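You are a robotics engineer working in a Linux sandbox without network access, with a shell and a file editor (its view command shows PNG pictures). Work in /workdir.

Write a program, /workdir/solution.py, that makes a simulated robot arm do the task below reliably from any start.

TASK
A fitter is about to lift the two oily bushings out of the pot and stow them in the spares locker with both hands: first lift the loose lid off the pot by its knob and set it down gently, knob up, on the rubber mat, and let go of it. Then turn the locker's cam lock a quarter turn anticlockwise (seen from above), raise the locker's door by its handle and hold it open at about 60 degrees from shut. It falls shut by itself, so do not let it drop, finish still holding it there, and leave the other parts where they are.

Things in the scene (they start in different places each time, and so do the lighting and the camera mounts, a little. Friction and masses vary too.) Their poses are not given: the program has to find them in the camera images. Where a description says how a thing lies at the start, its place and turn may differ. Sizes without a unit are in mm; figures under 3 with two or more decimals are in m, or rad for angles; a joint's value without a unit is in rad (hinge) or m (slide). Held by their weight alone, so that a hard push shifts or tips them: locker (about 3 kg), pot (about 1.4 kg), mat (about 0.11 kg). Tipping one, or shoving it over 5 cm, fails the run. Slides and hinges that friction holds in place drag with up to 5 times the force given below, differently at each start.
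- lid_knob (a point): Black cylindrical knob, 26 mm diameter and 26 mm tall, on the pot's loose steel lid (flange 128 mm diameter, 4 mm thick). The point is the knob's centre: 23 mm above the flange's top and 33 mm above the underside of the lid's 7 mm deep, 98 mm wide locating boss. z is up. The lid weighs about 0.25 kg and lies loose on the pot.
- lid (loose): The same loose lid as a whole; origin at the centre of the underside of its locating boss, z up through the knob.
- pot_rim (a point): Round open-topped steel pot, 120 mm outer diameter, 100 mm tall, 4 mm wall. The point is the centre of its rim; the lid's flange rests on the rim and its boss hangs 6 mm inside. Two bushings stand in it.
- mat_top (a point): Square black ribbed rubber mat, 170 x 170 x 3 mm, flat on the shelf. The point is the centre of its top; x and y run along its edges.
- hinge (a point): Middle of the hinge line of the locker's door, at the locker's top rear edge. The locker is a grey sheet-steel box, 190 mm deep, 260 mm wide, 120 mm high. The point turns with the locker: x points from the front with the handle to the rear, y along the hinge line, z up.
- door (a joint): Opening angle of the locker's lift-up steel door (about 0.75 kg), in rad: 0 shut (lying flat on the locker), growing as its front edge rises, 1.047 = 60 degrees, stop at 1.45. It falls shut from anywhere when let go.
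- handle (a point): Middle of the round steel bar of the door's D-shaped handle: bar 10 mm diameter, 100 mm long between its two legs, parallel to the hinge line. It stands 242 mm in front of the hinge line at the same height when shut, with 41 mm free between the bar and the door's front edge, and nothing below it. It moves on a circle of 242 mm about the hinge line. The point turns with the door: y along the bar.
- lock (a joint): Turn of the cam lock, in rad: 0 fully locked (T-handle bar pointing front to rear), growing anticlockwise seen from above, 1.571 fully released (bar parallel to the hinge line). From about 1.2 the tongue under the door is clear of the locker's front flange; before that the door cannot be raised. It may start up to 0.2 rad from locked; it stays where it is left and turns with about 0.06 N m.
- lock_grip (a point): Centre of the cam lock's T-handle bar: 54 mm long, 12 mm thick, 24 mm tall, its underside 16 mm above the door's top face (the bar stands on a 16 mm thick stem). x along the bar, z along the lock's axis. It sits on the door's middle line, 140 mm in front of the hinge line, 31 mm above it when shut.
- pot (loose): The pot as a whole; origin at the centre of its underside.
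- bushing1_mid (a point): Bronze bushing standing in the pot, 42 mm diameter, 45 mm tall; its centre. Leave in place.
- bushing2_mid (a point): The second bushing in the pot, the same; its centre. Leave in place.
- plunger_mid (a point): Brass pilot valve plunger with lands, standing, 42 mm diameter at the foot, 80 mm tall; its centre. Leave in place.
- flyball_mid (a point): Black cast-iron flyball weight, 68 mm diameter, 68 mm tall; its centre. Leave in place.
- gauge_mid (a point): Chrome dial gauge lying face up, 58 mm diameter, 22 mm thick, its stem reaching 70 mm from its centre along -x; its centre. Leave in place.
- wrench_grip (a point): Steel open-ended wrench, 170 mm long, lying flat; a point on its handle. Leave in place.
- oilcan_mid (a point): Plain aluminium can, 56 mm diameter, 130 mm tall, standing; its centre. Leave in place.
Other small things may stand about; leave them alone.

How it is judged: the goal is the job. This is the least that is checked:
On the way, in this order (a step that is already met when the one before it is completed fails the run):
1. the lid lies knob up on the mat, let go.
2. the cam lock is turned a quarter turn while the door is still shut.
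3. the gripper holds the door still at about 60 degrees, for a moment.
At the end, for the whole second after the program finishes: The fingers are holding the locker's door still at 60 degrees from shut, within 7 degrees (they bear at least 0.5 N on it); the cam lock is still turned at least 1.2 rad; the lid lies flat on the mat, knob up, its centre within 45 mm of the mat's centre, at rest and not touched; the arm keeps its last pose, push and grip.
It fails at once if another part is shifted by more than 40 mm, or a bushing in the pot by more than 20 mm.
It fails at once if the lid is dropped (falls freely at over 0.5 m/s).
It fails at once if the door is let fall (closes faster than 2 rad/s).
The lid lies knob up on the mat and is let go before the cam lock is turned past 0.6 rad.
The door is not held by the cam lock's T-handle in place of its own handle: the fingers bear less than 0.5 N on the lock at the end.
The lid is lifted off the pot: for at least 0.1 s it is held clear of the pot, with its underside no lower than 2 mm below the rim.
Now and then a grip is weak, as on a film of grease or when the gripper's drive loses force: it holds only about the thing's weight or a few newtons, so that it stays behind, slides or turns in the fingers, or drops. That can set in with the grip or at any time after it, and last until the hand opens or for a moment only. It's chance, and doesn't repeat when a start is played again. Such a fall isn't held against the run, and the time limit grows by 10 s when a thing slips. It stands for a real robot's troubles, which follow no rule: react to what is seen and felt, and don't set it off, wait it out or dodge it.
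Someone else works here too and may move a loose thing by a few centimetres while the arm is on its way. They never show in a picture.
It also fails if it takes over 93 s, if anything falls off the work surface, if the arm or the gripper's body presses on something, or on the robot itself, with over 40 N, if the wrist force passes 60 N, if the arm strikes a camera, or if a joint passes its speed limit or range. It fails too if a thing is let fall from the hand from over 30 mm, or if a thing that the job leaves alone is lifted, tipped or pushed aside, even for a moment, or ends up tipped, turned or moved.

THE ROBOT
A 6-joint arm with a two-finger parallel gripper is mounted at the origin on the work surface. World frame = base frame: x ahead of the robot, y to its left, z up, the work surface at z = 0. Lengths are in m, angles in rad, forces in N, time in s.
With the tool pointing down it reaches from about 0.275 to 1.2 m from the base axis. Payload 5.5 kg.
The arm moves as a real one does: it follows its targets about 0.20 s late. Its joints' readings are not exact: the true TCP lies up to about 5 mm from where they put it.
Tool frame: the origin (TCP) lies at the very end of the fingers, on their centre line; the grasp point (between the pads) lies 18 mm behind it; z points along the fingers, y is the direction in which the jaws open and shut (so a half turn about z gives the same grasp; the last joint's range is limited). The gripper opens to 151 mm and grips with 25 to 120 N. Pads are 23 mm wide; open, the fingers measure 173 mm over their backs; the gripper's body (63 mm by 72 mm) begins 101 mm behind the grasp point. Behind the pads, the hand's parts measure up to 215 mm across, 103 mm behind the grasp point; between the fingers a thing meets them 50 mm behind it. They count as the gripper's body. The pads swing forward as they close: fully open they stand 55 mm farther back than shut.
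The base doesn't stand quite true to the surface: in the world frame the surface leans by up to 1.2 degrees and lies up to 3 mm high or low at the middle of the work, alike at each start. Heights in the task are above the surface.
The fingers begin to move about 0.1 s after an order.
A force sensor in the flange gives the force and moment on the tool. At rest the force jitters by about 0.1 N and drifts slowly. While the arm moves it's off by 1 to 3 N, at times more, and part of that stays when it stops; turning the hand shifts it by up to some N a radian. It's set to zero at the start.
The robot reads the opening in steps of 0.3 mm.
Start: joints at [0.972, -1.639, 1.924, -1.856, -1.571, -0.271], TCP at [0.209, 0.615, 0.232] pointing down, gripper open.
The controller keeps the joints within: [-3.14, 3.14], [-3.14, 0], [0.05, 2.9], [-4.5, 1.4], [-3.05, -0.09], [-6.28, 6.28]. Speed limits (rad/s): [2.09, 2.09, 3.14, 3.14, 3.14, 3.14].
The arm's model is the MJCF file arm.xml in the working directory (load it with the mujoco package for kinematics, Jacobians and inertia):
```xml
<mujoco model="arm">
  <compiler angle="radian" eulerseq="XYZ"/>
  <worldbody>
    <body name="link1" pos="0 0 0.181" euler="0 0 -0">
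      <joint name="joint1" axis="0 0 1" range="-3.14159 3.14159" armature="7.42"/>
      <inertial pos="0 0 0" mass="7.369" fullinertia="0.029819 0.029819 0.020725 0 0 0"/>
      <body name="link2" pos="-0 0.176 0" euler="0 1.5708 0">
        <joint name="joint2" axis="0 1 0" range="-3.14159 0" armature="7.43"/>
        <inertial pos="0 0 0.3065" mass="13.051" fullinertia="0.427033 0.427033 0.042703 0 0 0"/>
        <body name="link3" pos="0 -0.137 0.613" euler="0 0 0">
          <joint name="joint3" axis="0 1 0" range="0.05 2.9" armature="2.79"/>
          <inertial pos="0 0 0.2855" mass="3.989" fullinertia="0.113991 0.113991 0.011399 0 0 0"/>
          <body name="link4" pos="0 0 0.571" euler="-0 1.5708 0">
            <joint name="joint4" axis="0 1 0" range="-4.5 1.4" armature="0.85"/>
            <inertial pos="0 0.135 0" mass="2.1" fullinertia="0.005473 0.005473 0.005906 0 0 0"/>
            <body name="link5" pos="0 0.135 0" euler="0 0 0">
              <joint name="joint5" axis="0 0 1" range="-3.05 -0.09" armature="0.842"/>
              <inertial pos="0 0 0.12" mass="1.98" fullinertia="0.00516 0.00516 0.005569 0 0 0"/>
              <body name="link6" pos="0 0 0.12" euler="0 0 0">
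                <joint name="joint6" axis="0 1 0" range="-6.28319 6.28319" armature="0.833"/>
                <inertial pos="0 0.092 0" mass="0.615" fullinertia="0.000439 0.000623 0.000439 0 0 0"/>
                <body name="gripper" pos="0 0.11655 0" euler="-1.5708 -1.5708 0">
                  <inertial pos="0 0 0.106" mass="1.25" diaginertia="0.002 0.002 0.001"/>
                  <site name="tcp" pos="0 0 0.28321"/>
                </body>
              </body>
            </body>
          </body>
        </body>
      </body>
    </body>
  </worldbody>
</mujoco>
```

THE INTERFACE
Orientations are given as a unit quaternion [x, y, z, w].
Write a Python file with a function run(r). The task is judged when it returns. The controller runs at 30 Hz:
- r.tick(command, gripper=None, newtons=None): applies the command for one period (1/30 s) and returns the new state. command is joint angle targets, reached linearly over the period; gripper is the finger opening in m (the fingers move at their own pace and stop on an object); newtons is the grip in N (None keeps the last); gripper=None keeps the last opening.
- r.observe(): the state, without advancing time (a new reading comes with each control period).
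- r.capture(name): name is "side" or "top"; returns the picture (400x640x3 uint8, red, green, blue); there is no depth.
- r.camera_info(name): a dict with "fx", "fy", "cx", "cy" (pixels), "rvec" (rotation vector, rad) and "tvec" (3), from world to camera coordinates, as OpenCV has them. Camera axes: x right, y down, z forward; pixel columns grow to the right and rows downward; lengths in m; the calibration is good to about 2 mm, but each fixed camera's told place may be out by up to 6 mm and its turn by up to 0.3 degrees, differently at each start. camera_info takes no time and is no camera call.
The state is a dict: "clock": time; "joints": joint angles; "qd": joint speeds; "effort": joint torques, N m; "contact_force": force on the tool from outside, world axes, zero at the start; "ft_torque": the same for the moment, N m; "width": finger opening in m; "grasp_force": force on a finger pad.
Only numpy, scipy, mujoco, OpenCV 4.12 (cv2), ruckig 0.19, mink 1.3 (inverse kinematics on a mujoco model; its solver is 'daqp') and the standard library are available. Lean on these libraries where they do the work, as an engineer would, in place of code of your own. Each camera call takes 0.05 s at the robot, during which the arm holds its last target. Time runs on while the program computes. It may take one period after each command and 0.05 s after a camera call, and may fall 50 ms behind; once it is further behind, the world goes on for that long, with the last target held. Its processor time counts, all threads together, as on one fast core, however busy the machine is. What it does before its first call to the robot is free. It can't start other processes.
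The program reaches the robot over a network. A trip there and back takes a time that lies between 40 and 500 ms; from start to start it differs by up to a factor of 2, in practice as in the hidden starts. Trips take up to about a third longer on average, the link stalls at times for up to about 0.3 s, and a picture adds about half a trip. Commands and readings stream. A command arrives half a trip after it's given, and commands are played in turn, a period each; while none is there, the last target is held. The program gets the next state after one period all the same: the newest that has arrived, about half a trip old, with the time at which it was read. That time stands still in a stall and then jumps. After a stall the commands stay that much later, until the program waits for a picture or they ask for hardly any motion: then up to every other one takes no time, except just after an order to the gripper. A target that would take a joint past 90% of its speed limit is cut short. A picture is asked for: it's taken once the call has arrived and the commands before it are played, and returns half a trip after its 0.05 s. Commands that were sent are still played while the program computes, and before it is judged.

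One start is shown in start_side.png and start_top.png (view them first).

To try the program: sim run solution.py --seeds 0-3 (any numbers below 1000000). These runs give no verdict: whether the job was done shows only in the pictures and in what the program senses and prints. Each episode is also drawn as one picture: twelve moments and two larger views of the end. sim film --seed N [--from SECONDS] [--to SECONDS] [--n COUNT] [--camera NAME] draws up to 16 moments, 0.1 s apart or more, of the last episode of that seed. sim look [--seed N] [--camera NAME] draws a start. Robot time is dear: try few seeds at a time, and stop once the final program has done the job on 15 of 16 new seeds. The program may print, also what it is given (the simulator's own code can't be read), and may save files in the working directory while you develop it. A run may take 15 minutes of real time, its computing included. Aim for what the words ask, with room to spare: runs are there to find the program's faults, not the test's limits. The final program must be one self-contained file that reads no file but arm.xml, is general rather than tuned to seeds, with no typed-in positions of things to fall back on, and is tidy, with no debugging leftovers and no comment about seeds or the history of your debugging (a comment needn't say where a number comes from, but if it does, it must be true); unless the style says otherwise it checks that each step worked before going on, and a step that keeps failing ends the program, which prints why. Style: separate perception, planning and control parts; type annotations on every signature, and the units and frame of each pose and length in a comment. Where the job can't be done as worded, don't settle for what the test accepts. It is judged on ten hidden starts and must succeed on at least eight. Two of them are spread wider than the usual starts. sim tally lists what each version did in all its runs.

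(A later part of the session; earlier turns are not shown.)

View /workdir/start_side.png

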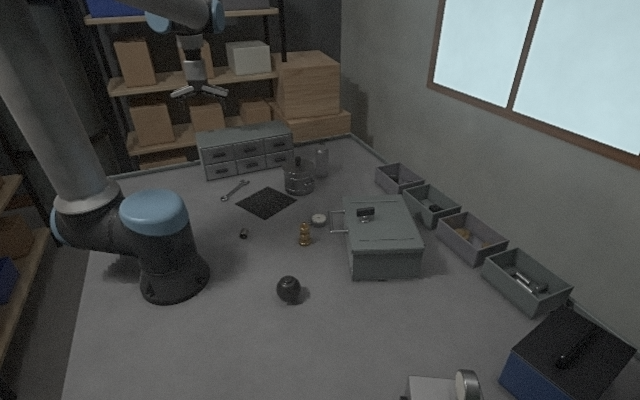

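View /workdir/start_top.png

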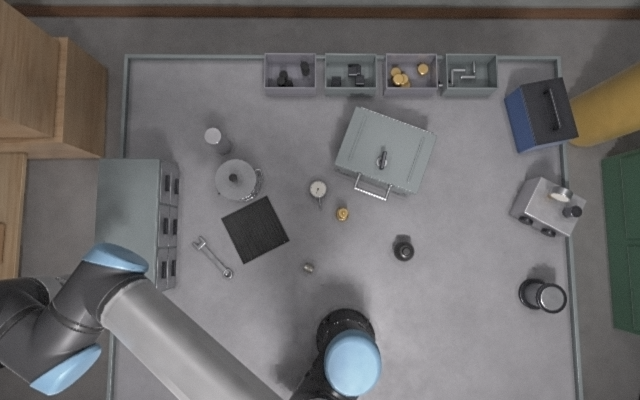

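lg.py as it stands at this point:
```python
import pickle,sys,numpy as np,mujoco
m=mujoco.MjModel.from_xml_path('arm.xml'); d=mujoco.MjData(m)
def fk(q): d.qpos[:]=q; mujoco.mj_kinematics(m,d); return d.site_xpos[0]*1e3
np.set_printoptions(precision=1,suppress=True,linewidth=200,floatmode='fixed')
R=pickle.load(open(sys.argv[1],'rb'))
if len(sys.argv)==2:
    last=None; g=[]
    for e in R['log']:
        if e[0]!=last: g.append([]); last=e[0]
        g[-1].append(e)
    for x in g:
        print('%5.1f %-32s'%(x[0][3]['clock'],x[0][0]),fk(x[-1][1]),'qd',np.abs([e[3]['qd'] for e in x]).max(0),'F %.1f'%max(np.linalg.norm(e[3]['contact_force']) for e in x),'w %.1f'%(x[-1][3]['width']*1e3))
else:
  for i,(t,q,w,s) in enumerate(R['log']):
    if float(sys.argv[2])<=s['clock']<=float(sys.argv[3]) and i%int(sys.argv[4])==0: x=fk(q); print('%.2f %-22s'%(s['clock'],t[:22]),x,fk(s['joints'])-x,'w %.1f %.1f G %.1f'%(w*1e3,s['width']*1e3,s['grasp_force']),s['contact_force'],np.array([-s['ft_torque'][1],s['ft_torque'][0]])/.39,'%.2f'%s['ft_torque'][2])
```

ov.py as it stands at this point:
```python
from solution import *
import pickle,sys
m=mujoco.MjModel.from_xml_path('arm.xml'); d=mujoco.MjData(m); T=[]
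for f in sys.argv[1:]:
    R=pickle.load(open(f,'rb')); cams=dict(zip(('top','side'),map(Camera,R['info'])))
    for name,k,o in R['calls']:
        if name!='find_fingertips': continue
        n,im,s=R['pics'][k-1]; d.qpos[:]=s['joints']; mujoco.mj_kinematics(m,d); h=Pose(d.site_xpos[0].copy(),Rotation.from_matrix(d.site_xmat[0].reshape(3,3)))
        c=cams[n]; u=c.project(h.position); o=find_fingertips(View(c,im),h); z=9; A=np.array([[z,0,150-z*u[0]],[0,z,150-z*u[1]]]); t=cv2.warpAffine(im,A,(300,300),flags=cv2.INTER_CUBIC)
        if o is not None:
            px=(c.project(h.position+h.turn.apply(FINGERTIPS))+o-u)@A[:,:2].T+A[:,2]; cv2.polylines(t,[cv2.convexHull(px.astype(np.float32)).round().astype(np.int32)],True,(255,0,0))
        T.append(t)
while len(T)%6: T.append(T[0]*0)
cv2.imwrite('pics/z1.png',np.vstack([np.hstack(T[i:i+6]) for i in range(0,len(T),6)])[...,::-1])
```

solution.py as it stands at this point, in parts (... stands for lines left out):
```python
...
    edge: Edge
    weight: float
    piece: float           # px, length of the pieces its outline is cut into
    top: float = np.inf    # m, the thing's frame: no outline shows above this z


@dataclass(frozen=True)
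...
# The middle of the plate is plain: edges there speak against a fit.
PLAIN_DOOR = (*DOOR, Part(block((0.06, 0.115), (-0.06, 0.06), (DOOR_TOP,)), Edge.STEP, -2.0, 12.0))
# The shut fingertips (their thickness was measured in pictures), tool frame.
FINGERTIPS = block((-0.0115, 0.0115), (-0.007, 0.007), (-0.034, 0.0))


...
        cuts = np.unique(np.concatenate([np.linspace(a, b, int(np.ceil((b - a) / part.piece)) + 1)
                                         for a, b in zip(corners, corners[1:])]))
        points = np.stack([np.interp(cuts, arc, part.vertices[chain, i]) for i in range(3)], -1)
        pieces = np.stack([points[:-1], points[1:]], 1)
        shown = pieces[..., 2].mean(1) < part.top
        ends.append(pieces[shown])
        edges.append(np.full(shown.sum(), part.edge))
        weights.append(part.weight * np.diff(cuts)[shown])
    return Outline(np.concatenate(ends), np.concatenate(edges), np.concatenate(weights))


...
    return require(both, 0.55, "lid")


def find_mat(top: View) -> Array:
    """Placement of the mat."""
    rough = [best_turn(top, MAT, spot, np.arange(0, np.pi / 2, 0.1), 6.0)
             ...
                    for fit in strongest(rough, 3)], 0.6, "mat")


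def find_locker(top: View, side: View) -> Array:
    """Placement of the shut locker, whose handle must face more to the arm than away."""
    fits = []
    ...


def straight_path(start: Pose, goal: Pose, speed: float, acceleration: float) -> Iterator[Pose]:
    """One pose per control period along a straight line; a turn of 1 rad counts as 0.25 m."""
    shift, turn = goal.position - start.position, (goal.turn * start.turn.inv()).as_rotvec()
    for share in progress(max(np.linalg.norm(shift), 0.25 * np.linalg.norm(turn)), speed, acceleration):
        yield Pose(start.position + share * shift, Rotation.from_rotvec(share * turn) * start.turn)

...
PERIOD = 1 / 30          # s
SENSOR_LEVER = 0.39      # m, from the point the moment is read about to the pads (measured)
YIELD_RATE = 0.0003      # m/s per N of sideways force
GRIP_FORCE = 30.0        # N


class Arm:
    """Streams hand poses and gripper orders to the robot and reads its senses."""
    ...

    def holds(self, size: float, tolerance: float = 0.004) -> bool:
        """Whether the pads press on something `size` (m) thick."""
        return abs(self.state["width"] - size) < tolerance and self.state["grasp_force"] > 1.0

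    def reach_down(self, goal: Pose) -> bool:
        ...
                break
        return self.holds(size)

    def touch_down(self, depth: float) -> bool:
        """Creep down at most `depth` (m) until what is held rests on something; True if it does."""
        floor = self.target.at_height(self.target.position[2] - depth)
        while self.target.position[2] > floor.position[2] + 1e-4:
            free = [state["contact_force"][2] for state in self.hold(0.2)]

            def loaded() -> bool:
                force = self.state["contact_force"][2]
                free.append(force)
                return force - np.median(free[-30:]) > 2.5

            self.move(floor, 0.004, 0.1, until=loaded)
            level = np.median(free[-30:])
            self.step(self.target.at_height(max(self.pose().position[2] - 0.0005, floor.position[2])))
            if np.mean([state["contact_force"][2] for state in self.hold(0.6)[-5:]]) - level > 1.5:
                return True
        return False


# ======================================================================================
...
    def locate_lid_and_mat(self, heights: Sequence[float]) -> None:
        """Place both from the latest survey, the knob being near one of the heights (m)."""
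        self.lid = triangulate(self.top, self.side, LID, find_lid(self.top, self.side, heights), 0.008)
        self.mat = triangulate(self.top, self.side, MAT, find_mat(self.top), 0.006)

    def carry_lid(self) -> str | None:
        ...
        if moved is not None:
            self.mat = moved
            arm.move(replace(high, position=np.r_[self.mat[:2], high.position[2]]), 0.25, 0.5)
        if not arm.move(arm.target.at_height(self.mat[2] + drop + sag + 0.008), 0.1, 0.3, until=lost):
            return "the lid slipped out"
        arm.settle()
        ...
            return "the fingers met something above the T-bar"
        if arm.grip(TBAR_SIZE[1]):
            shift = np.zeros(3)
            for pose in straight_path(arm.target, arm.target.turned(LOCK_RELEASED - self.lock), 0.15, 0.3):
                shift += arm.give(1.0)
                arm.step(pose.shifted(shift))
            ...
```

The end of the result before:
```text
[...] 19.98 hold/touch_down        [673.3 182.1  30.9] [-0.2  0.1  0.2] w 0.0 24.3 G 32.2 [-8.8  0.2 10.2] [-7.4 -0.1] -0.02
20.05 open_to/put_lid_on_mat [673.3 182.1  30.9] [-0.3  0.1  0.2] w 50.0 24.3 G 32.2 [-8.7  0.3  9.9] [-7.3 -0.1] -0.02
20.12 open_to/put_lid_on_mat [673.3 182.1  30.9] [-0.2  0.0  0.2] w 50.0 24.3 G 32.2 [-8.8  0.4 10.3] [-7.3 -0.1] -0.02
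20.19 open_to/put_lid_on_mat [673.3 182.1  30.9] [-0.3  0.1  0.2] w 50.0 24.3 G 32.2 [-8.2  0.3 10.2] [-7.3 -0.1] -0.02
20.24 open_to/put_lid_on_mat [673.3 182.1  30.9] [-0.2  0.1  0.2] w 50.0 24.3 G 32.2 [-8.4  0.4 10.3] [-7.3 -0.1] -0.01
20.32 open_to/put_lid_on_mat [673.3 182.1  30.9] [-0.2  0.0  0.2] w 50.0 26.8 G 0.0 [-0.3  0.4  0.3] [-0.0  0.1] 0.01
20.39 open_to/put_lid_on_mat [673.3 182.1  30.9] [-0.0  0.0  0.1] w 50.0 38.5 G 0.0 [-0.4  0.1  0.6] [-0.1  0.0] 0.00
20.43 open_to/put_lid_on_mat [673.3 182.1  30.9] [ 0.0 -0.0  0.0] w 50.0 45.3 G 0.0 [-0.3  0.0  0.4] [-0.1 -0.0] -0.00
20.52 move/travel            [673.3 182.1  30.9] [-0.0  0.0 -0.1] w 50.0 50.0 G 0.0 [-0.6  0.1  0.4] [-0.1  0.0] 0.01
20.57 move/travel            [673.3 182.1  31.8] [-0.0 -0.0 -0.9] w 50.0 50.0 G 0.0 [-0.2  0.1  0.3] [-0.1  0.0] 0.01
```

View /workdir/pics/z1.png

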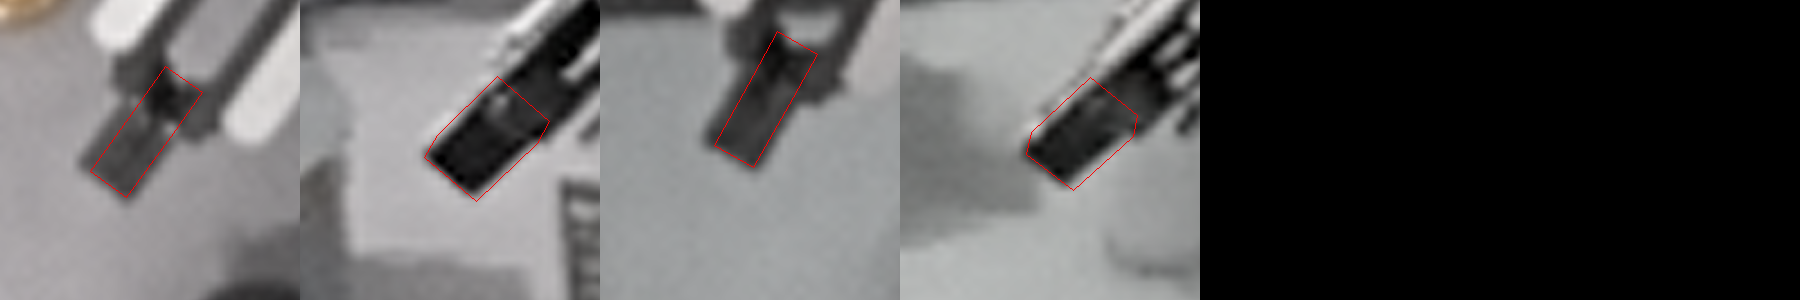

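```bash
cd /workdir; python - <<'E'
s=open('solution.py').read()
def rep(a,b):
    global s
    assert a in s,a
    s=s.replace(a,b)
rep("block((-0.0115, 0.0115), (-0.007, 0.007), (-0.034, 0.0))","block((-0.011, 0.011), (-0.008, 0.008), (-0.034, 0.0))")
a=s.index("def find_mat"); b=s.index("def find_locker")
s=s[:a]+'''def find_mat(top: View, last: Array | None = None) -> Array:
    """Placement of the mat; one that may be partly covered is looked for around its `last` placement."""
    if last is None:
        spots = dark_spots(top, MAT_HEIGHT, 12.0, 8)
    else:
        steps = np.arange(-0.075, 0.08, 0.015)
        spots = last[:3] + block(steps, steps, (0,))
    rough = [best_turn(top, MAT, spot, np.arange(0, np.pi / 2, 0.1), 5.0) for spot in spots]
    return require([refine([top], MAT, fit.placement, (0.03, 0.03, 1e-5, 0.3), (8.0, 6.0, 4.0, 2.0))
                    for fit in strongest(rough, 4)], 0.5, "mat")


'''+s[b:]
rep("find_mat(self.top), 0.006","find_mat(self.top, self.mat), 0.006")
rep('''    top: float = np.inf    # m, the thing's frame: no outline shows above this z
''','')
rep('''        pieces = np.stack([points[:-1], points[1:]], 1)
        shown = pieces[..., 2].mean(1) < part.top
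        ends.append(pieces[shown])
        edges.append(np.full(shown.sum(), part.edge))
        weights.append(part.weight * np.diff(cuts)[shown])
''','''        ends.append(np.stack([points[:-1], points[1:]], 1))
        edges.append(np.full(len(cuts) - 1, part.edge))
        weights.append(part.weight * np.diff(cuts))
''')
rep("a turn of 1 rad counts as 0.25 m","a turn of 1 rad counts as 0.3 m");rep("0.25 * np.linalg.norm(turn)","0.3 * np.linalg.norm(turn)")
rep("LOCK_RELEASED - self.lock), 0.15, 0.3)","LOCK_RELEASED - self.lock), 0.18, 0.4)")
rep('GRIP_FORCE = 30.0        # N\n','GRIP_FORCE = 30.0        # N\nPAD_SQUEEZE = 0.0015     # m, by which the opening reads less than the thing held (measured)\n')
rep('abs(self.state["width"] - size) < tolerance','abs(self.state["width"] + PAD_SQUEEZE - size) < tolerance')
a=s.index("    def touch_down"); b=s.index("# ======",a)
s=s[:a]+'''    def touch_down(self, depth: float) -> bool:
        """Creep down at most `depth` (m) until what is held rests on something; True if it does."""
        floor = self.target.at_height(self.target.position[2] - depth)
        lifts = [state["contact_force"][2] for state in self.hold(0.2)]   # N, upward

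        def loaded() -> bool:
            lifts.append(self.state["contact_force"][2])
            return lifts[-1] - np.median(lifts[-30:]) > 2.0

        while not self.move(floor, 0.0025, 0.1, until=loaded):
            level = np.median(lifts[-30:])
            self.step(self.target.at_height(self.pose().position[2]))
            if np.median([state["contact_force"][2] for state in self.hold(0.4)]) - level > 1.5:
                return True
        return False


'''+s[b:]
rep("drop + sag + 0.008","drop + sag + 0.007")
open('solution.py','w').write(s)
E
cat solution.py devtail.py > dev.py; sim run dev.py --seeds 0-2
```

```text
seed 0: ran (57.75 s, 1.81 s of it while the program computed)
  peaks (forces smoothed over 0.04 s; joint_speed as a share of its limit): {'wrist_N': 12.38, 'joint_speed': 0.75}
  printed:
             find_fingertips [291.7417 179.7729] [-0.75 -1.75] (0.03s)
             find_fingertips [320.6395 164.6874] [0.25 1.25] (0.04s)
             triangulate [ 0.4191  0.3569  0.1295 -0.0005]  (0.04s)
             triangulate [0.6731 0.1813 0.01   0.0381]  (0.04s)
             moved_to None  (0.06s)
             grip 11.2s True shift mm [-0.0205 -0.0244  0.    ] w 24.3 F 29.5
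             lid_sag -0.001  (0.00s)
             moved_to None  (0.03s)
             touch 20.5s True after mm 5.2
             triangulate [ 0.6674  0.1827  0.0498 -0.0023]  (0.04s)
             triangulate [0.6729 0.1813 0.0105 0.0379]  (0.03s)
     24.9 s  lid onto the mat: done
             find_fingertips [422.7824 163.2305] [-0.25  0.25] (0.05s)
             find_fingertips [389.7256 224.4425] [-0.25  0.25] (0.04s)
             triangulate [ 0.4841 -0.1556  0.1566  0.2282]  (0.04s)
             lock_angle 0.1  (0.22s)
             moved_to None  (0.06s)
             grip 37.5s True shift mm [ 0.0139 -1.3564  0.    ] w 10.1 F 29.6
             lock_angle 1.45  (0.14s)
     43.1 s  releasing the lock: done
             moved_to None  (0.06s)
             grip 49.6s True shift mm [-0.737  0.3    0.   ] w 7.6 F 29.6
     56.3 s  opening the door: done
    data/r_4598657036.pkl
seed 1: ran (55.55 s, 1.82 s of it while the program computed)
  peaks (forces smoothed over 0.04 s; joint_speed as a share of its limit): {'wrist_N': 15.41, 'joint_speed': 0.74}
  printed:
             find_fingertips [329.3834 218.0112] [-3.25  1.5 ] (0.02s)
             find_fingertips [301.1859 185.4272] [1.   1.75] (0.03s)
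             triangulate [0.3617 0.292  0.1278 0.0028]  (0.03s)
             triangulate [0.5937 0.247  0.0057 1.249 ]  (0.02s)
             moved_to None  (0.06s)
             grip 10.9s True shift mm [-0.0184 -0.0453  0.    ] w 24.3 F 29.4
             lid_sag 0.0  (0.00s)
             moved_to None  (0.04s)
             touch 19.2s True after mm 3.4
             triangulate [0.5895 0.2494 0.0416 0.0016]  (0.04s)
             triangulate [0.5937 0.2469 0.0062 1.2496]  (0.04s)
     23.2 s  lid onto the mat: done
             find_fingertips [354.901  154.8726] [-0.75  0.  ] (0.04s)
             find_fingertips [368.344  187.0937] [0.  0.5] (0.04s)
             triangulate [ 0.583  -0.0898  0.1582  0.6798]  (0.04s)
             lock_angle 0.20000000000000004  (0.20s)
             moved_to None  (0.06s)
             grip 35.2s True shift mm [ 0.6862 -0.7919  0.    ] w 10.4 F 29.7
             lock_angle 1.5  (0.14s)
     40.6 s  releasing the lock: done
             moved_to None  (0.06s)
             grip 47.4s True shift mm [-0.7162 -0.3576  0.    ] w 7.6 F 29.7
     54.1 s  opening the door: done
    data/r_4596998430.pkl
seed 2: ran (60.43 s, 2.07 s of it while the program computed)
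  peaks (forces smoothed over 0.04 s; joint_speed as a share of its limit): {'wrist_N': 12.39, 'joint_speed': 0.68}; upsets: ['mat was moved 19 mm at 13.7 s']
  printed:
             find_fingertips [265.2752 130.7523] [-0.75 -2.25] (0.03s)
             find_fingertips [345.0773 146.1858] [ 0.   -0.75] (0.05s)
             triangulate [ 0.5231  0.3456  0.1305 -0.0003]  (0.04s)
             triangulate [0.6376 0.1326 0.0105 1.1042]  (0.03s)
             moved_to None  (0.04s)
             grip 11.5s True shift mm [-0.0038 -0.0189  0.    ] w 24.3 F 29.5
             lid_sag -0.004  (0.00s)
             moved_to [0.6545 0.1234 0.0105 1.1143]  (0.03s)
             touch 21.9s True after mm 7.4
             triangulate [0.6511 0.1244 0.0454 0.0009]  (0.04s)
             triangulate [0.6542 0.1236 0.0108 1.1042]  (0.02s)
     26.4 s  lid onto the mat: done
             find_fingertips [469.6263 167.8907] [ 0.  -0.5] (0.04s)
             find_fingertips [418.7608 260.2648] [ 0.5  -0.75] (0.07s)
             triangulate [ 0.4819 -0.3346  0.1583 -0.1162]  (0.04s)
             lock_angle 0.1  (0.23s)
             moved_to None  (0.08s)
             grip 40.0s True shift mm [-0.317  -0.8846  0.    ] w 10.1 F 29.3
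             lock_angle 1.5  (0.17s)
     45.8 s  releasing the lock: done
             moved_to None  (0.10s)
             grip 52.3s True shift mm [-0.3103  0.4035  0.    ] w 7.4 F 29.6
     59.0 s  opening the door: done
    data/r_4604078721.pkl
seed 0 drawn, picture: /workdir/pics/film_18_0.png
seed 1 drawn, picture: /workdir/pics/film_18_1.png
seed 2 drawn, picture: /workdir/pics/film_18_2.png
3 run
```

View /workdir/pics/film_18_0.png

```bash
cd /workdir; python lg.py data/r_4598657036.pkl | tail -32; python lg.py data/r_4598657036.pkl 35.5 41.5 5;  python lg.py data/r_4598657036.pkl 47.5 57 6; python ov.py data/r_459* data/r_46*
```

View /workdir/pics/z1.png

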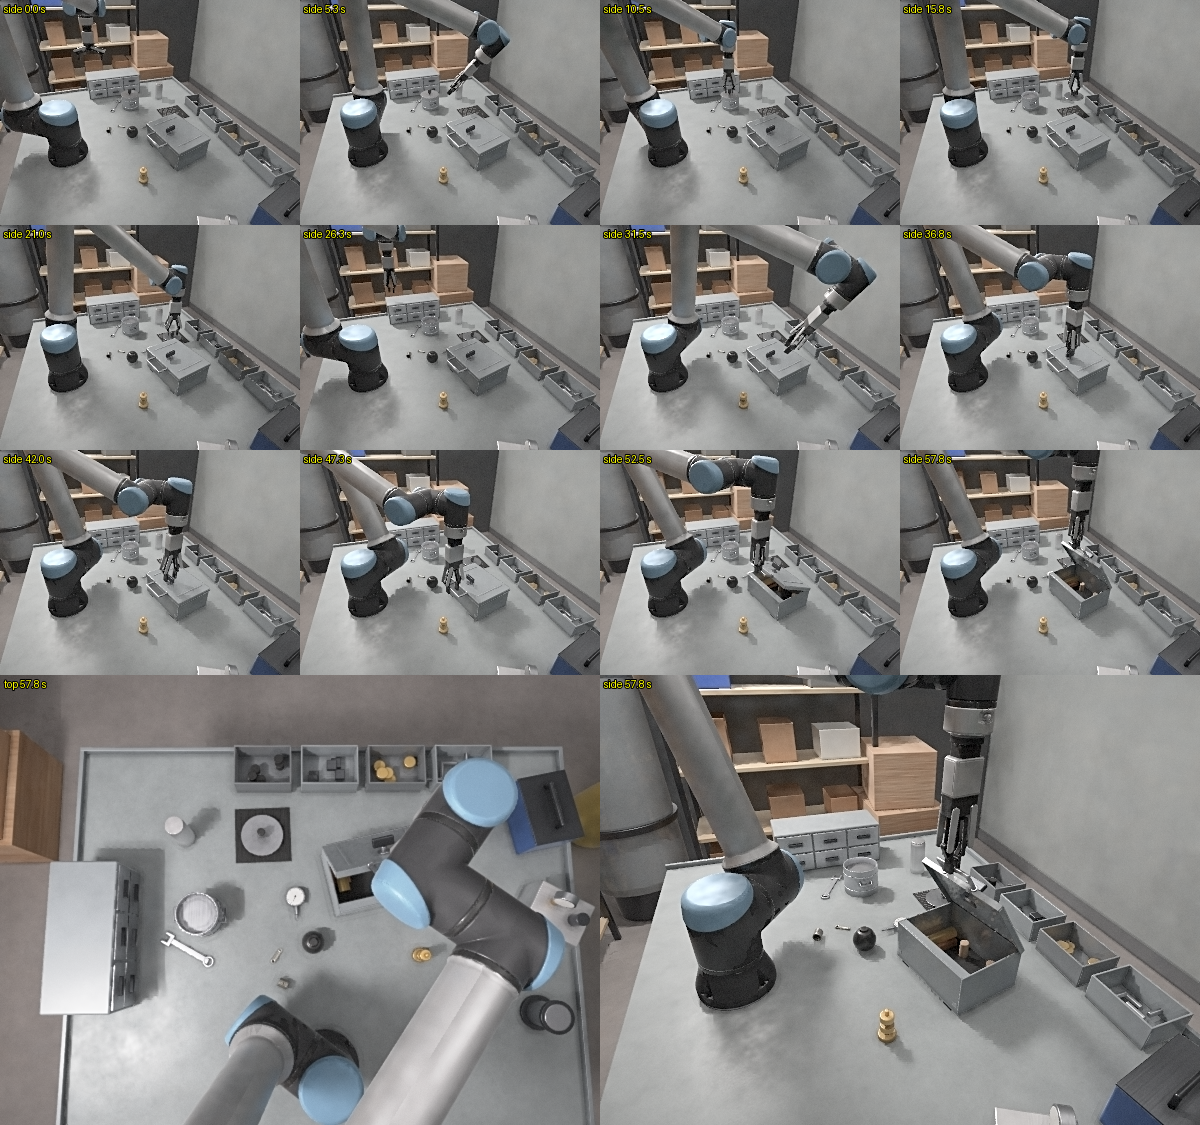

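```text
  9.9 grip/grip                        [419.1 356.9 116.5] qd [0.0 0.0 0.0 0.0 0.0 0.0] F 6.0 w 24.3
 11.3 move/carry_lid                   [673.1 181.3 170.0] qd [0.3 0.2 0.2 0.2 0.0 0.3] F 5.5 w 24.3
 14.3 settle/carry_lid                 [673.1 181.3 170.0] qd [0.1 0.1 0.1 0.0 0.0 0.1] F 3.0 w 24.3
 15.1 move/carry_lid                   [673.1 181.3  37.0] qd [0.0 0.1 0.1 0.2 0.0 0.0] F 3.4 w 24.3
 16.9 settle/carry_lid                 [673.1 181.3  37.0] qd [0.0 0.1 0.1 0.1 0.0 0.0] F 2.8 w 24.3
 17.4 hold/touch_down                  [673.1 181.3  37.0] qd [0.0 0.0 0.0 0.0 0.0 0.0] F 2.5 w 24.3
 17.6 move/touch_down                  [673.1 181.3  31.0] qd [0.0 0.0 0.0 0.0 0.0 0.0] F 3.1 w 24.3
 20.1 touch_down/td                    [673.1 181.3  31.8] qd [0.0 0.0 0.0 0.0 0.0 0.0] F 4.6 w 24.3
 20.1 hold/touch_down                  [673.1 181.3  31.8] qd [0.0 0.0 0.0 0.0 0.0 0.0] F 14.0 w 24.3
 20.5 open_to/put_lid_on_mat           [673.1 181.3  31.8] qd [0.0 0.0 0.0 0.0 0.0 0.0] F 4.6 w 47.8
 20.9 move/travel                      [209.3 615.4 232.0] qd [0.7 0.3 0.3 0.6 0.0 0.7] F 4.4 w 50.0
 24.1 settle/travel                    [209.3 615.4 232.0] qd [0.7 0.2 0.2 0.0 0.0 0.7] F 2.6 w 50.0
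 25.9 move/travel                      [ 551.0 -214.8  200.0] qd [1.1 0.7 0.7 0.5 0.3 1.6] F 10.5 w 0.0
 28.8 settle/travel                    [ 551.0 -214.8  200.0] qd [0.2 0.5 0.5 0.2 0.2 0.5] F 10.4 w 0.0
 30.7 move/travel                      [ 484.1 -155.6  193.6] qd [0.1 0.7 0.7 0.7 0.2 1.1] F 13.5 w 44.0
 32.5 settle/travel                    [ 484.1 -155.6  193.6] qd [0.1 0.2 0.2 0.2 0.1 0.4] F 13.9 w 44.0
 33.3 move/reach_down                  [ 484.1 -155.6  148.6] qd [0.0 0.0 0.1 0.1 0.0 0.0] F 13.9 w 44.0
 34.7 settle/reach_down                [ 484.1 -155.6  148.6] qd [0.0 0.0 0.1 0.1 0.0 0.0] F 13.2 w 44.0
 35.1 hold/tare                        [ 484.1 -155.6  148.6] qd [0.0 0.0 0.0 0.0 0.0 0.0] F 13.0 w 44.0
 35.2 grip/grip                        [ 484.1 -156.9  148.6] qd [0.0 0.0 0.0 0.0 0.0 0.0] F 18.4 w 10.1
 37.5 release_lock/repeat              [ 483.3 -156.5  148.6] qd [0.0 0.0 0.0 0.0 0.0 0.6] F 17.5 w 10.1
 41.3 open_to/release_lock             [ 483.3 -156.5  148.6] qd [0.0 0.0 0.0 0.0 0.0 0.0] F 15.6 w 43.4
 41.8 move/release_lock                [ 483.3 -156.5  208.6] qd [0.0 0.1 0.2 0.3 0.0 0.0] F 15.4 w 44.0
 42.5 settle/release_lock              [ 483.3 -156.5  208.6] qd [0.0 0.1 0.2 0.3 0.0 0.0] F 14.8 w 44.0
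 43.5 move/travel                      [ 384.7 -178.7  155.6] qd [0.4 0.3 0.2 0.2 0.0 0.4] F 15.4 w 36.0
 45.0 settle/travel                    [ 384.7 -178.7  155.6] qd [0.0 0.1 0.2 0.2 0.0 0.0] F 15.3 w 36.0
 45.9 move/reach_down                  [ 384.7 -178.7  107.6] qd [0.0 0.0 0.1 0.1 0.0 0.0] F 14.4 w 36.0
 47.4 settle/reach_down                [ 384.7 -178.7  107.6] qd [0.0 0.0 0.1 0.1 0.0 0.0] F 14.4 w 36.0
 47.9 hold/tare                        [ 384.7 -178.7  107.6] qd [0.0 0.0 0.0 0.0 0.0 0.0] F 14.1 w 36.0
 48.0 grip/grip                        [ 384.0 -178.4  107.6] qd [0.0 0.0 0.0 0.0 0.0 0.0] F 15.5 w 7.6
 49.6 open_door/repeat                 [ 497.9 -151.8  317.2] qd [0.1 0.1 0.1 0.1 0.0 0.1] F 17.8 w 7.4
 54.8 hold/open_door                   [ 497.9 -151.8  317.2] qd [0.0 0.0 0.0 0.0 0.0 0.0] F 17.5 w 7.4
35.58 grip/grip              [ 484.1 -155.6  148.6] [-0.0 -0.0 -0.0] w 20.0 26.2 G 0.0 [ -8.1 -10.3   0.2] [-0.7 -0.9] -0.08
35.74 grip/grip              [ 484.1 -155.6  148.6] [-0.0  0.0  0.0] w 16.7 22.1 G 0.0 [ -8.0 -10.8  -0.3] [-0.7 -1.0] -0.08
35.91 grip/grip              [ 484.1 -155.7  148.6] [ 0.2 -0.4  0.2] w 14.0 18.8 G 3.1 [ -6.1 -17.3  -1.9] [ 1.0 -7.3] -0.15
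36.08 grip/grip              [ 484.2 -155.9  148.6] [ 0.2 -0.3  0.4] w 14.0 15.6 G 2.9 [ -6.2 -16.4  -0.2] [ 0.9 -6.7] -0.13
36.24 grip/grip              [ 484.2 -156.2  148.6] [ 0.2 -0.0  0.4] w 14.0 14.2 G 2.5 [ -6.6 -15.3   0.8] [ 0.7 -5.7] -0.13
36.41 grip/grip              [ 484.3 -156.4  148.6] [0.1 0.0 0.3] w 13.3 13.9 G 1.8 [ -7.1 -13.5   0.9] [ 0.3 -4.4] -0.13
36.57 grip/grip              [ 484.3 -156.5  148.6] [0.1 0.0 0.3] w 10.0 13.9 G 1.2 [ -7.3 -12.4   1.9] [ 0.0 -3.2] -0.12
36.73 grip/grip              [ 484.4 -156.7  148.6] [ 0.3 -0.2  0.5] w 0.0 12.6 G 3.2 [ -6.3 -16.4   1.2] [ 1.1 -7.1] -0.15
36.92 grip/grip              [ 484.4 -156.8  148.6] [ 0.4 -0.3  0.7] w 0.0 10.1 G 29.4 [ -9.2 -12.5   7.5] [-2.1 -3.5] -0.30
37.08 grip/grip              [ 484.3 -156.9  148.6] [ 0.5 -0.3  0.7] w 0.0 10.1 G 29.5 [ -9.8 -11.6   8.4] [-2.7 -2.2] -0.31
37.23 grip/grip              [ 484.2 -157.0  148.6] [ 0.5 -0.3  0.7] w 0.0 10.1 G 29.6 [-10.1 -10.0   9.3] [-2.8 -0.9] -0.31
37.40 grip/grip              [ 484.1 -157.0  148.6] [ 0.6 -0.3  0.7] w 0.0 10.1 G 29.6 [-9.3 -9.5  9.2] [-2.3 -0.2] -0.30
37.58 release_lock/repeat    [ 484.1 -156.9  148.6] [ 0.6 -0.3  0.7] w 0.0 10.1 G 29.6 [-8.6 -9.3  8.7] [-1.4  0.0] -0.30
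37.74 release_lock/repeat    [ 484.1 -156.9  148.6] [ 0.6 -0.4  0.7] w 0.0 10.1 G 29.5 [-8.0 -9.6  8.1] [-0.6 -0.2] -0.29
37.91 release_lock/repeat    [ 484.1 -156.9  148.6] [ 0.5 -0.3  0.7] w 0.0 10.1 G 29.4 [ -7.3 -10.1   7.7] [-0.1 -0.3] -0.29
38.08 release_lock/repeat    [ 484.1 -156.9  148.6] [ 0.6 -0.4  0.7] w 0.0 10.1 G 29.4 [-7.4 -9.4  7.9] [-0.0 -0.3] -0.29
38.23 release_lock/repeat    [ 484.1 -156.9  148.6] [ 0.6 -0.3  0.7] w 0.0 10.1 G 29.4 [ -7.2 -10.4   8.2] [-0.1 -0.1] -0.31
38.41 release_lock/repeat    [ 484.1 -156.9  148.6] [ 0.6 -0.3  0.7] w 0.0 10.1 G 29.5 [ -7.3 -10.5   8.4] [-0.5  0.3] -0.32
38.58 release_lock/repeat    [ 484.1 -156.9  148.6] [ 0.5 -0.3  0.7] w 0.0 10.1 G 29.6 [-7.9 -9.5  8.5] [-1.0  0.7] -0.32
38.74 release_lock/repeat    [ 484.1 -156.9  148.6] [ 0.5 -0.3  0.6] w 0.0 10.1 G 29.7 [-7.6 -9.2  9.2] [-1.4  1.1] -0.33
38.91 release_lock/repeat    [ 484.0 -156.8  148.6] [ 0.5 -0.3  0.6] w 0.0 10.1 G 29.8 [ -7.3 -10.3  10.2] [-1.9  1.5] -0.34
39.06 release_lock/repeat    [ 484.0 -156.7  148.6] [ 0.5 -0.3  0.7] w 0.0 10.4 G 29.8 [-7.5 -9.5 10.2] [-2.3  1.7] -0.33
39.23 release_lock/repeat    [ 483.9 -156.6  148.6] [ 0.5 -0.4  0.6] w 0.0 10.4 G 29.9 [-7.8 -9.3 10.0] [-2.5  1.7] -0.32
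39.41 release_lock/repeat    [ 483.9 -156.5  148.6] [ 0.6 -0.4  0.7] w 0.0 10.4 G 29.8 [ -6.5 -11.3  10.6] [-2.7  1.3] -0.35
39.56 release_lock/repeat    [ 483.8 -156.5  148.6] [ 0.5 -0.4  0.7] w 0.0 10.1 G 29.8 [ -5.6 -11.4   9.9] [-2.6  0.8] -0.35
39.74 release_lock/repeat    [ 483.8 -156.4  148.6] [ 0.5 -0.4  0.7] w 0.0 10.1 G 29.8 [ -5.2 -12.7   9.7] [-2.7  0.1] -0.34
39.91 release_lock/repeat    [ 483.7 -156.4  148.6] [ 0.5 -0.4  0.7] w 0.0 10.1 G 29.7 [ -4.1 -13.1  10.5] [-2.7 -0.4] -0.35
40.06 release_lock/repeat    [ 483.7 -156.4  148.6] [ 0.5 -0.4  0.6] w 0.0 10.1 G 29.7 [ -4.5 -12.6   9.1] [-2.7 -0.8] -0.36
40.24 release_lock/repeat    [ 483.6 -156.4  148.6] [ 0.5 -0.4  0.7] w 0.0 10.1 G 29.7 [ -4.1 -13.7  10.0] [-2.9 -1.1] -0.35
40.41 release_lock/repeat    [ 483.5 -156.4  148.6] [ 0.4 -0.4  0.6] w 0.0 10.1 G 29.7 [ -3.7 -13.3   9.5] [-3.0 -1.5] -0.37
40.57 release_lock/repeat    [ 483.5 -156.4  148.6] [ 0.4 -0.4  0.6] w 0.0 10.1 G 29.6 [ -2.5 -13.8   9.1] [-3.0 -1.8] -0.34
40.74 release_lock/repeat    [ 483.4 -156.5  148.6] [ 0.5 -0.4  0.6] w 0.0 10.1 G 29.5 [ -2.1 -14.2   9.1] [-2.7 -2.1] -0.35
40.91 release_lock/repeat    [ 483.4 -156.5  148.6] [ 0.5 -0.4  0.6] w 0.0 10.1 G 29.5 [ -1.6 -13.7   8.4] [-2.1 -2.0] -0.35
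41.06 release_lock/repeat    [ 483.3 -156.5  148.6] [ 0.5 -0.4  0.6] w 0.0 10.1 G 29.5 [ -1.1 -13.6   8.2] [-1.5 -1.9] -0.34
41.24 release_lock/repeat    [ 483.3 -156.5  148.6] [ 0.5 -0.4  0.7] w 0.0 10.1 G 29.4 [ -0.5 -13.1   8.2] [-1.1 -1.7] -0.36
41.42 open_to/release_lock   [ 483.3 -156.5  148.6] [ 0.4 -0.4  0.7] w 44.0 10.1 G 29.4 [ -0.3 -13.2   8.0] [-0.8 -1.5] -0.36
47.64 settle/reach_down      [ 384.7 -178.7  107.6] [-0.1  0.1  1.2] w 36.0 36.0 G 0.0 [  1.6 -14.0  -0.3] [ 0.1 -1.3] -0.13
47.84 settle/reach_down      [ 384.7 -178.7  107.6] [-0.0  0.0  0.1] w 36.0 36.0 G 0.0 [  1.3 -13.8   0.3] [ 0.1 -1.3] -0.13
48.04 grip/grip              [ 384.7 -178.7  107.6] [-0.0  0.0 -0.0] w 24.0 36.0 G 0.0 [  1.1 -14.2   0.6] [ 0.1 -1.3] -0.14
48.24 grip/grip              [ 384.7 -178.7  107.6] [-0.0 -0.0 -0.0] w 20.0 33.3 G 0.0 [  1.3 -14.0   0.6] [ 0.1 -1.2] -0.14
48.42 grip/grip              [ 384.7 -178.7  107.6] [-0.0 -0.0 -0.0] w 16.0 21.8 G 0.0 [  0.9 -13.7   0.4] [ 0.1 -1.3] -0.14
48.64 grip/grip              [ 384.7 -178.7  107.6] [ 0.0 -0.0 -0.0] w 12.0 17.5 G 0.0 [  1.3 -13.9   0.3] [ 0.1 -1.3] -0.14
48.84 grip/grip              [ 384.7 -178.7  107.6] [-0.0  0.0 -0.0] w 8.0 13.4 G 0.0 [  1.4 -13.8   0.9] [ 0.1 -1.3] -0.13
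49.04 grip/grip              [ 384.7 -178.7  107.6] [-0.1 -0.1 -0.0] w 0.0 9.6 G 4.8 [ -2.4 -13.8   4.8] [-3.8 -0.8] -0.16
49.25 grip/grip              [ 384.4 -178.5  107.6] [ 0.2 -0.3  0.3] w 0.0 7.6 G 29.5 [ -4.5 -11.6   9.0] [-5.5  1.3] -0.19
49.44 grip/grip              [ 384.1 -178.4  107.6] [ 0.5 -0.4  0.2] w 0.0 7.6 G 29.5 [ -2.8 -12.4   7.8] [-3.9  0.5] -0.18
49.64 open_door/repeat       [ 384.0 -178.4  107.6] [ 0.5 -0.4  0.3] w 0.0 7.6 G 29.6 [  0.7 -14.3   3.6] [-0.3 -1.5] -0.18
49.84 open_door/repeat       [ 384.0 -178.4  108.6] [ 0.4 -0.4 -0.6] w 0.0 7.6 G 29.7 [  4.1 -16.2   0.4] [ 2.9 -3.4] -0.20
50.03 open_door/repeat       [ 384.1 -178.4  112.6] [ 0.2 -0.3 -4.6] w 0.0 7.4 G 29.8 [  5.1 -16.3  -2.1] [ 3.8 -3.5] -0.21
50.24 open_door/repeat       [ 384.4 -178.4  119.8] [ -0.3   0.0 -10.5] w 0.0 7.4 G 29.8 [  4.1 -15.6  -4.7] [ 3.1 -3.1] -0.21
50.44 open_door/repeat       [ 385.1 -178.2  130.1] [ -1.1  -0.0 -16.4] w 0.0 7.4 G 29.8 [  3.0 -15.3  -5.4] [ 1.3 -2.9] -0.22
50.64 open_door/repeat       [ 386.5 -177.9  142.0] [ -2.3  -0.3 -20.8] w 0.0 7.4 G 29.8 [ -0.8 -15.5  -6.1] [-1.7 -3.3] -0.21
50.73 open_door/repeat       [ 388.4 -177.5  153.8] [ -4.1  -0.6 -28.1] w 0.0 7.4 G 29.8 [ -1.7 -15.5  -5.0] [-3.4 -3.6] -0.19
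51.03 open_door/repeat       [ 390.8 -176.9  165.5] [ -5.0  -0.7 -24.7] w 0.0 7.4 G 29.9 [ -3.6 -15.0  -5.1] [-5.3 -2.7] -0.20
51.24 open_door/repeat       [ 393.7 -176.2  177.1] [ -6.6  -1.0 -27.5] w 0.0 7.4 G 30.0 [ -4.4 -14.8  -4.4] [-5.2 -2.6] -0.19
51.45 open_door/repeat       [ 397.2 -175.4  188.5] [ -7.8  -1.3 -27.2] w 0.0 7.4 G 30.0 [ -3.9 -14.0  -5.1] [-6.0 -2.2] -0.20
51.65 open_door/repeat       [ 401.2 -174.5  199.7] [ -9.1  -1.7 -26.8] w 0.0 7.4 G 29.9 [ -3.9 -14.5  -5.1] [-5.5 -2.1] -0.19
51.84 open_door/repeat       [ 405.7 -173.4  210.7] [-10.4  -2.0 -26.8] w 0.0 7.4 G 30.0 [ -5.2 -14.9  -4.7] [-6.1 -1.9] -0.18
52.04 open_door/repeat       [ 410.8 -172.2  221.4] [-11.7  -2.4 -26.2] w 0.0 7.4 G 29.9 [ -4.2 -14.9  -4.3] [-5.7 -2.2] -0.16
52.24 open_door/repeat       [ 416.4 -170.9  231.8] [-12.9  -2.7 -25.6] w 0.0 7.4 G 30.0 [ -5.1 -14.2  -3.8] [-6.4 -2.1] -0.17
52.44 open_door/repeat       [ 422.4 -169.5  242.0] [-14.1  -3.0 -24.9] w 0.0 7.4 G 29.9 [ -4.2 -15.7  -2.2] [-5.9 -2.4] -0.15
52.65 open_door/repeat       [ 429.0 -168.0  251.8] [-14.9  -3.2 -23.7] w 0.0 7.4 G 30.0 [ -4.4 -14.5  -2.6] [-6.5 -2.4] -0.17
52.84 open_door/repeat       [ 436.0 -166.3  261.2] [-16.3  -3.6 -23.2] w 0.0 7.4 G 29.9 [ -3.6 -14.8  -2.5] [-6.1 -2.5] -0.15
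53.04 open_door/repeat       [ 443.4 -164.6  270.3] [-17.3  -3.8 -22.4] w 0.0 7.4 G 30.0 [ -5.1 -15.3  -2.3] [-6.6 -2.5] -0.14
53.24 open_door/repeat       [ 451.3 -162.8  279.0] [-18.3  -4.1 -21.5] w 0.0 7.4 G 29.9 [ -4.3 -15.5  -2.3] [-6.3 -2.5] -0.14
53.44 open_door/repeat       [ 459.5 -160.8  287.3] [-19.3  -4.4 -20.5] w 0.0 7.4 G 30.0 [ -5.4 -15.0  -0.7] [-6.8 -2.5] -0.14
53.63 open_door/repeat       [ 468.2 -158.8  295.1] [-20.5  -4.7 -19.8] w 0.0 7.4 G 29.9 [ -4.9 -14.5  -0.4] [-6.7 -2.6] -0.15
53.84 open_door/repeat       [ 477.2 -156.7  302.4] [-21.1  -4.8 -18.3] w 0.0 7.4 G 29.9 [ -5.4 -15.4   0.1] [-7.1 -2.6] -0.14
54.04 open_door/repeat       [ 485.9 -154.7  308.9] [-21.3  -4.9 -16.8] w 0.0 7.4 G 29.8 [ -5.7 -14.9   1.1] [-6.9 -2.6] -0.14
54.24 open_door/repeat       [ 492.5 -153.1  313.4] [-19.0  -4.4 -13.7] w 0.0 7.4 G 29.9 [ -5.9 -15.0   2.2] [-7.5 -2.7] -0.14
54.44 open_door/repeat       [ 496.6 -152.2  316.1] [-14.2  -3.4  -9.5] w 0.0 7.4 G 29.8 [ -4.8 -14.5   1.9] [-7.1 -2.6] -0.14
54.64 open_door/repeat       [ 498.0 -151.8  317.1] [-8.3 -2.0 -5.3] w 0.0 7.4 G 29.9 [ -6.0 -15.6   3.4] [-7.7 -2.7] -0.13
54.84 hold/open_door         [ 497.9 -151.8  317.2] [-3.2 -0.9 -2.0] w 0.0 7.4 G 29.8 [ -5.6 -15.7   2.7] [-7.4 -2.9] -0.14
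55.05 hold/open_door         [ 497.9 -151.8  317.2] [-0.9 -0.4 -0.3] w 0.0 7.4 G 29.7 [ -6.3 -15.7   2.7] [-7.2 -3.2] -0.13
55.24 hold/open_door         [ 497.9 -151.8  317.2] [-0.5 -0.2 -0.1] w 0.0 7.4 G 29.7 [ -5.1 -15.7   2.3] [-6.7 -3.5] -0.13
55.44 hold/open_door         [ 497.9 -151.8  317.2] [-0.5 -0.2 -0.0] w 0.0 7.4 G 29.7 [ -5.0 -16.1   2.2] [-6.6 -3.6] -0.12
55.64 hold/open_door         [ 497.9 -151.8  317.2] [-0.4 -0.2 -0.0] w 0.0 7.4 G 29.7 [ -4.8 -15.8   2.3] [-6.6 -3.6] -0.11
55.84 hold/open_door         [ 497.9 -151.8  317.2] [-0.4 -0.2 -0.0] w 0.0 7.4 G 29.7 [ -4.6 -16.0   2.3] [-6.6 -3.5] -0.14
56.05 hold/open_door         [ 497.9 -151.8  317.2] [-0.4 -0.2 -0.0] w 0.0 7.4 G 29.7 [ -5.0 -16.1   2.3] [-6.6 -3.6] -0.14
56.24 hold/open_door         [ 497.9 -151.8  317.2] [-0.4 -0.2 -0.0] w 0.0 7.4 G 29.7 [ -5.0 -16.0   2.3] [-6.6 -3.5] -0.13
```

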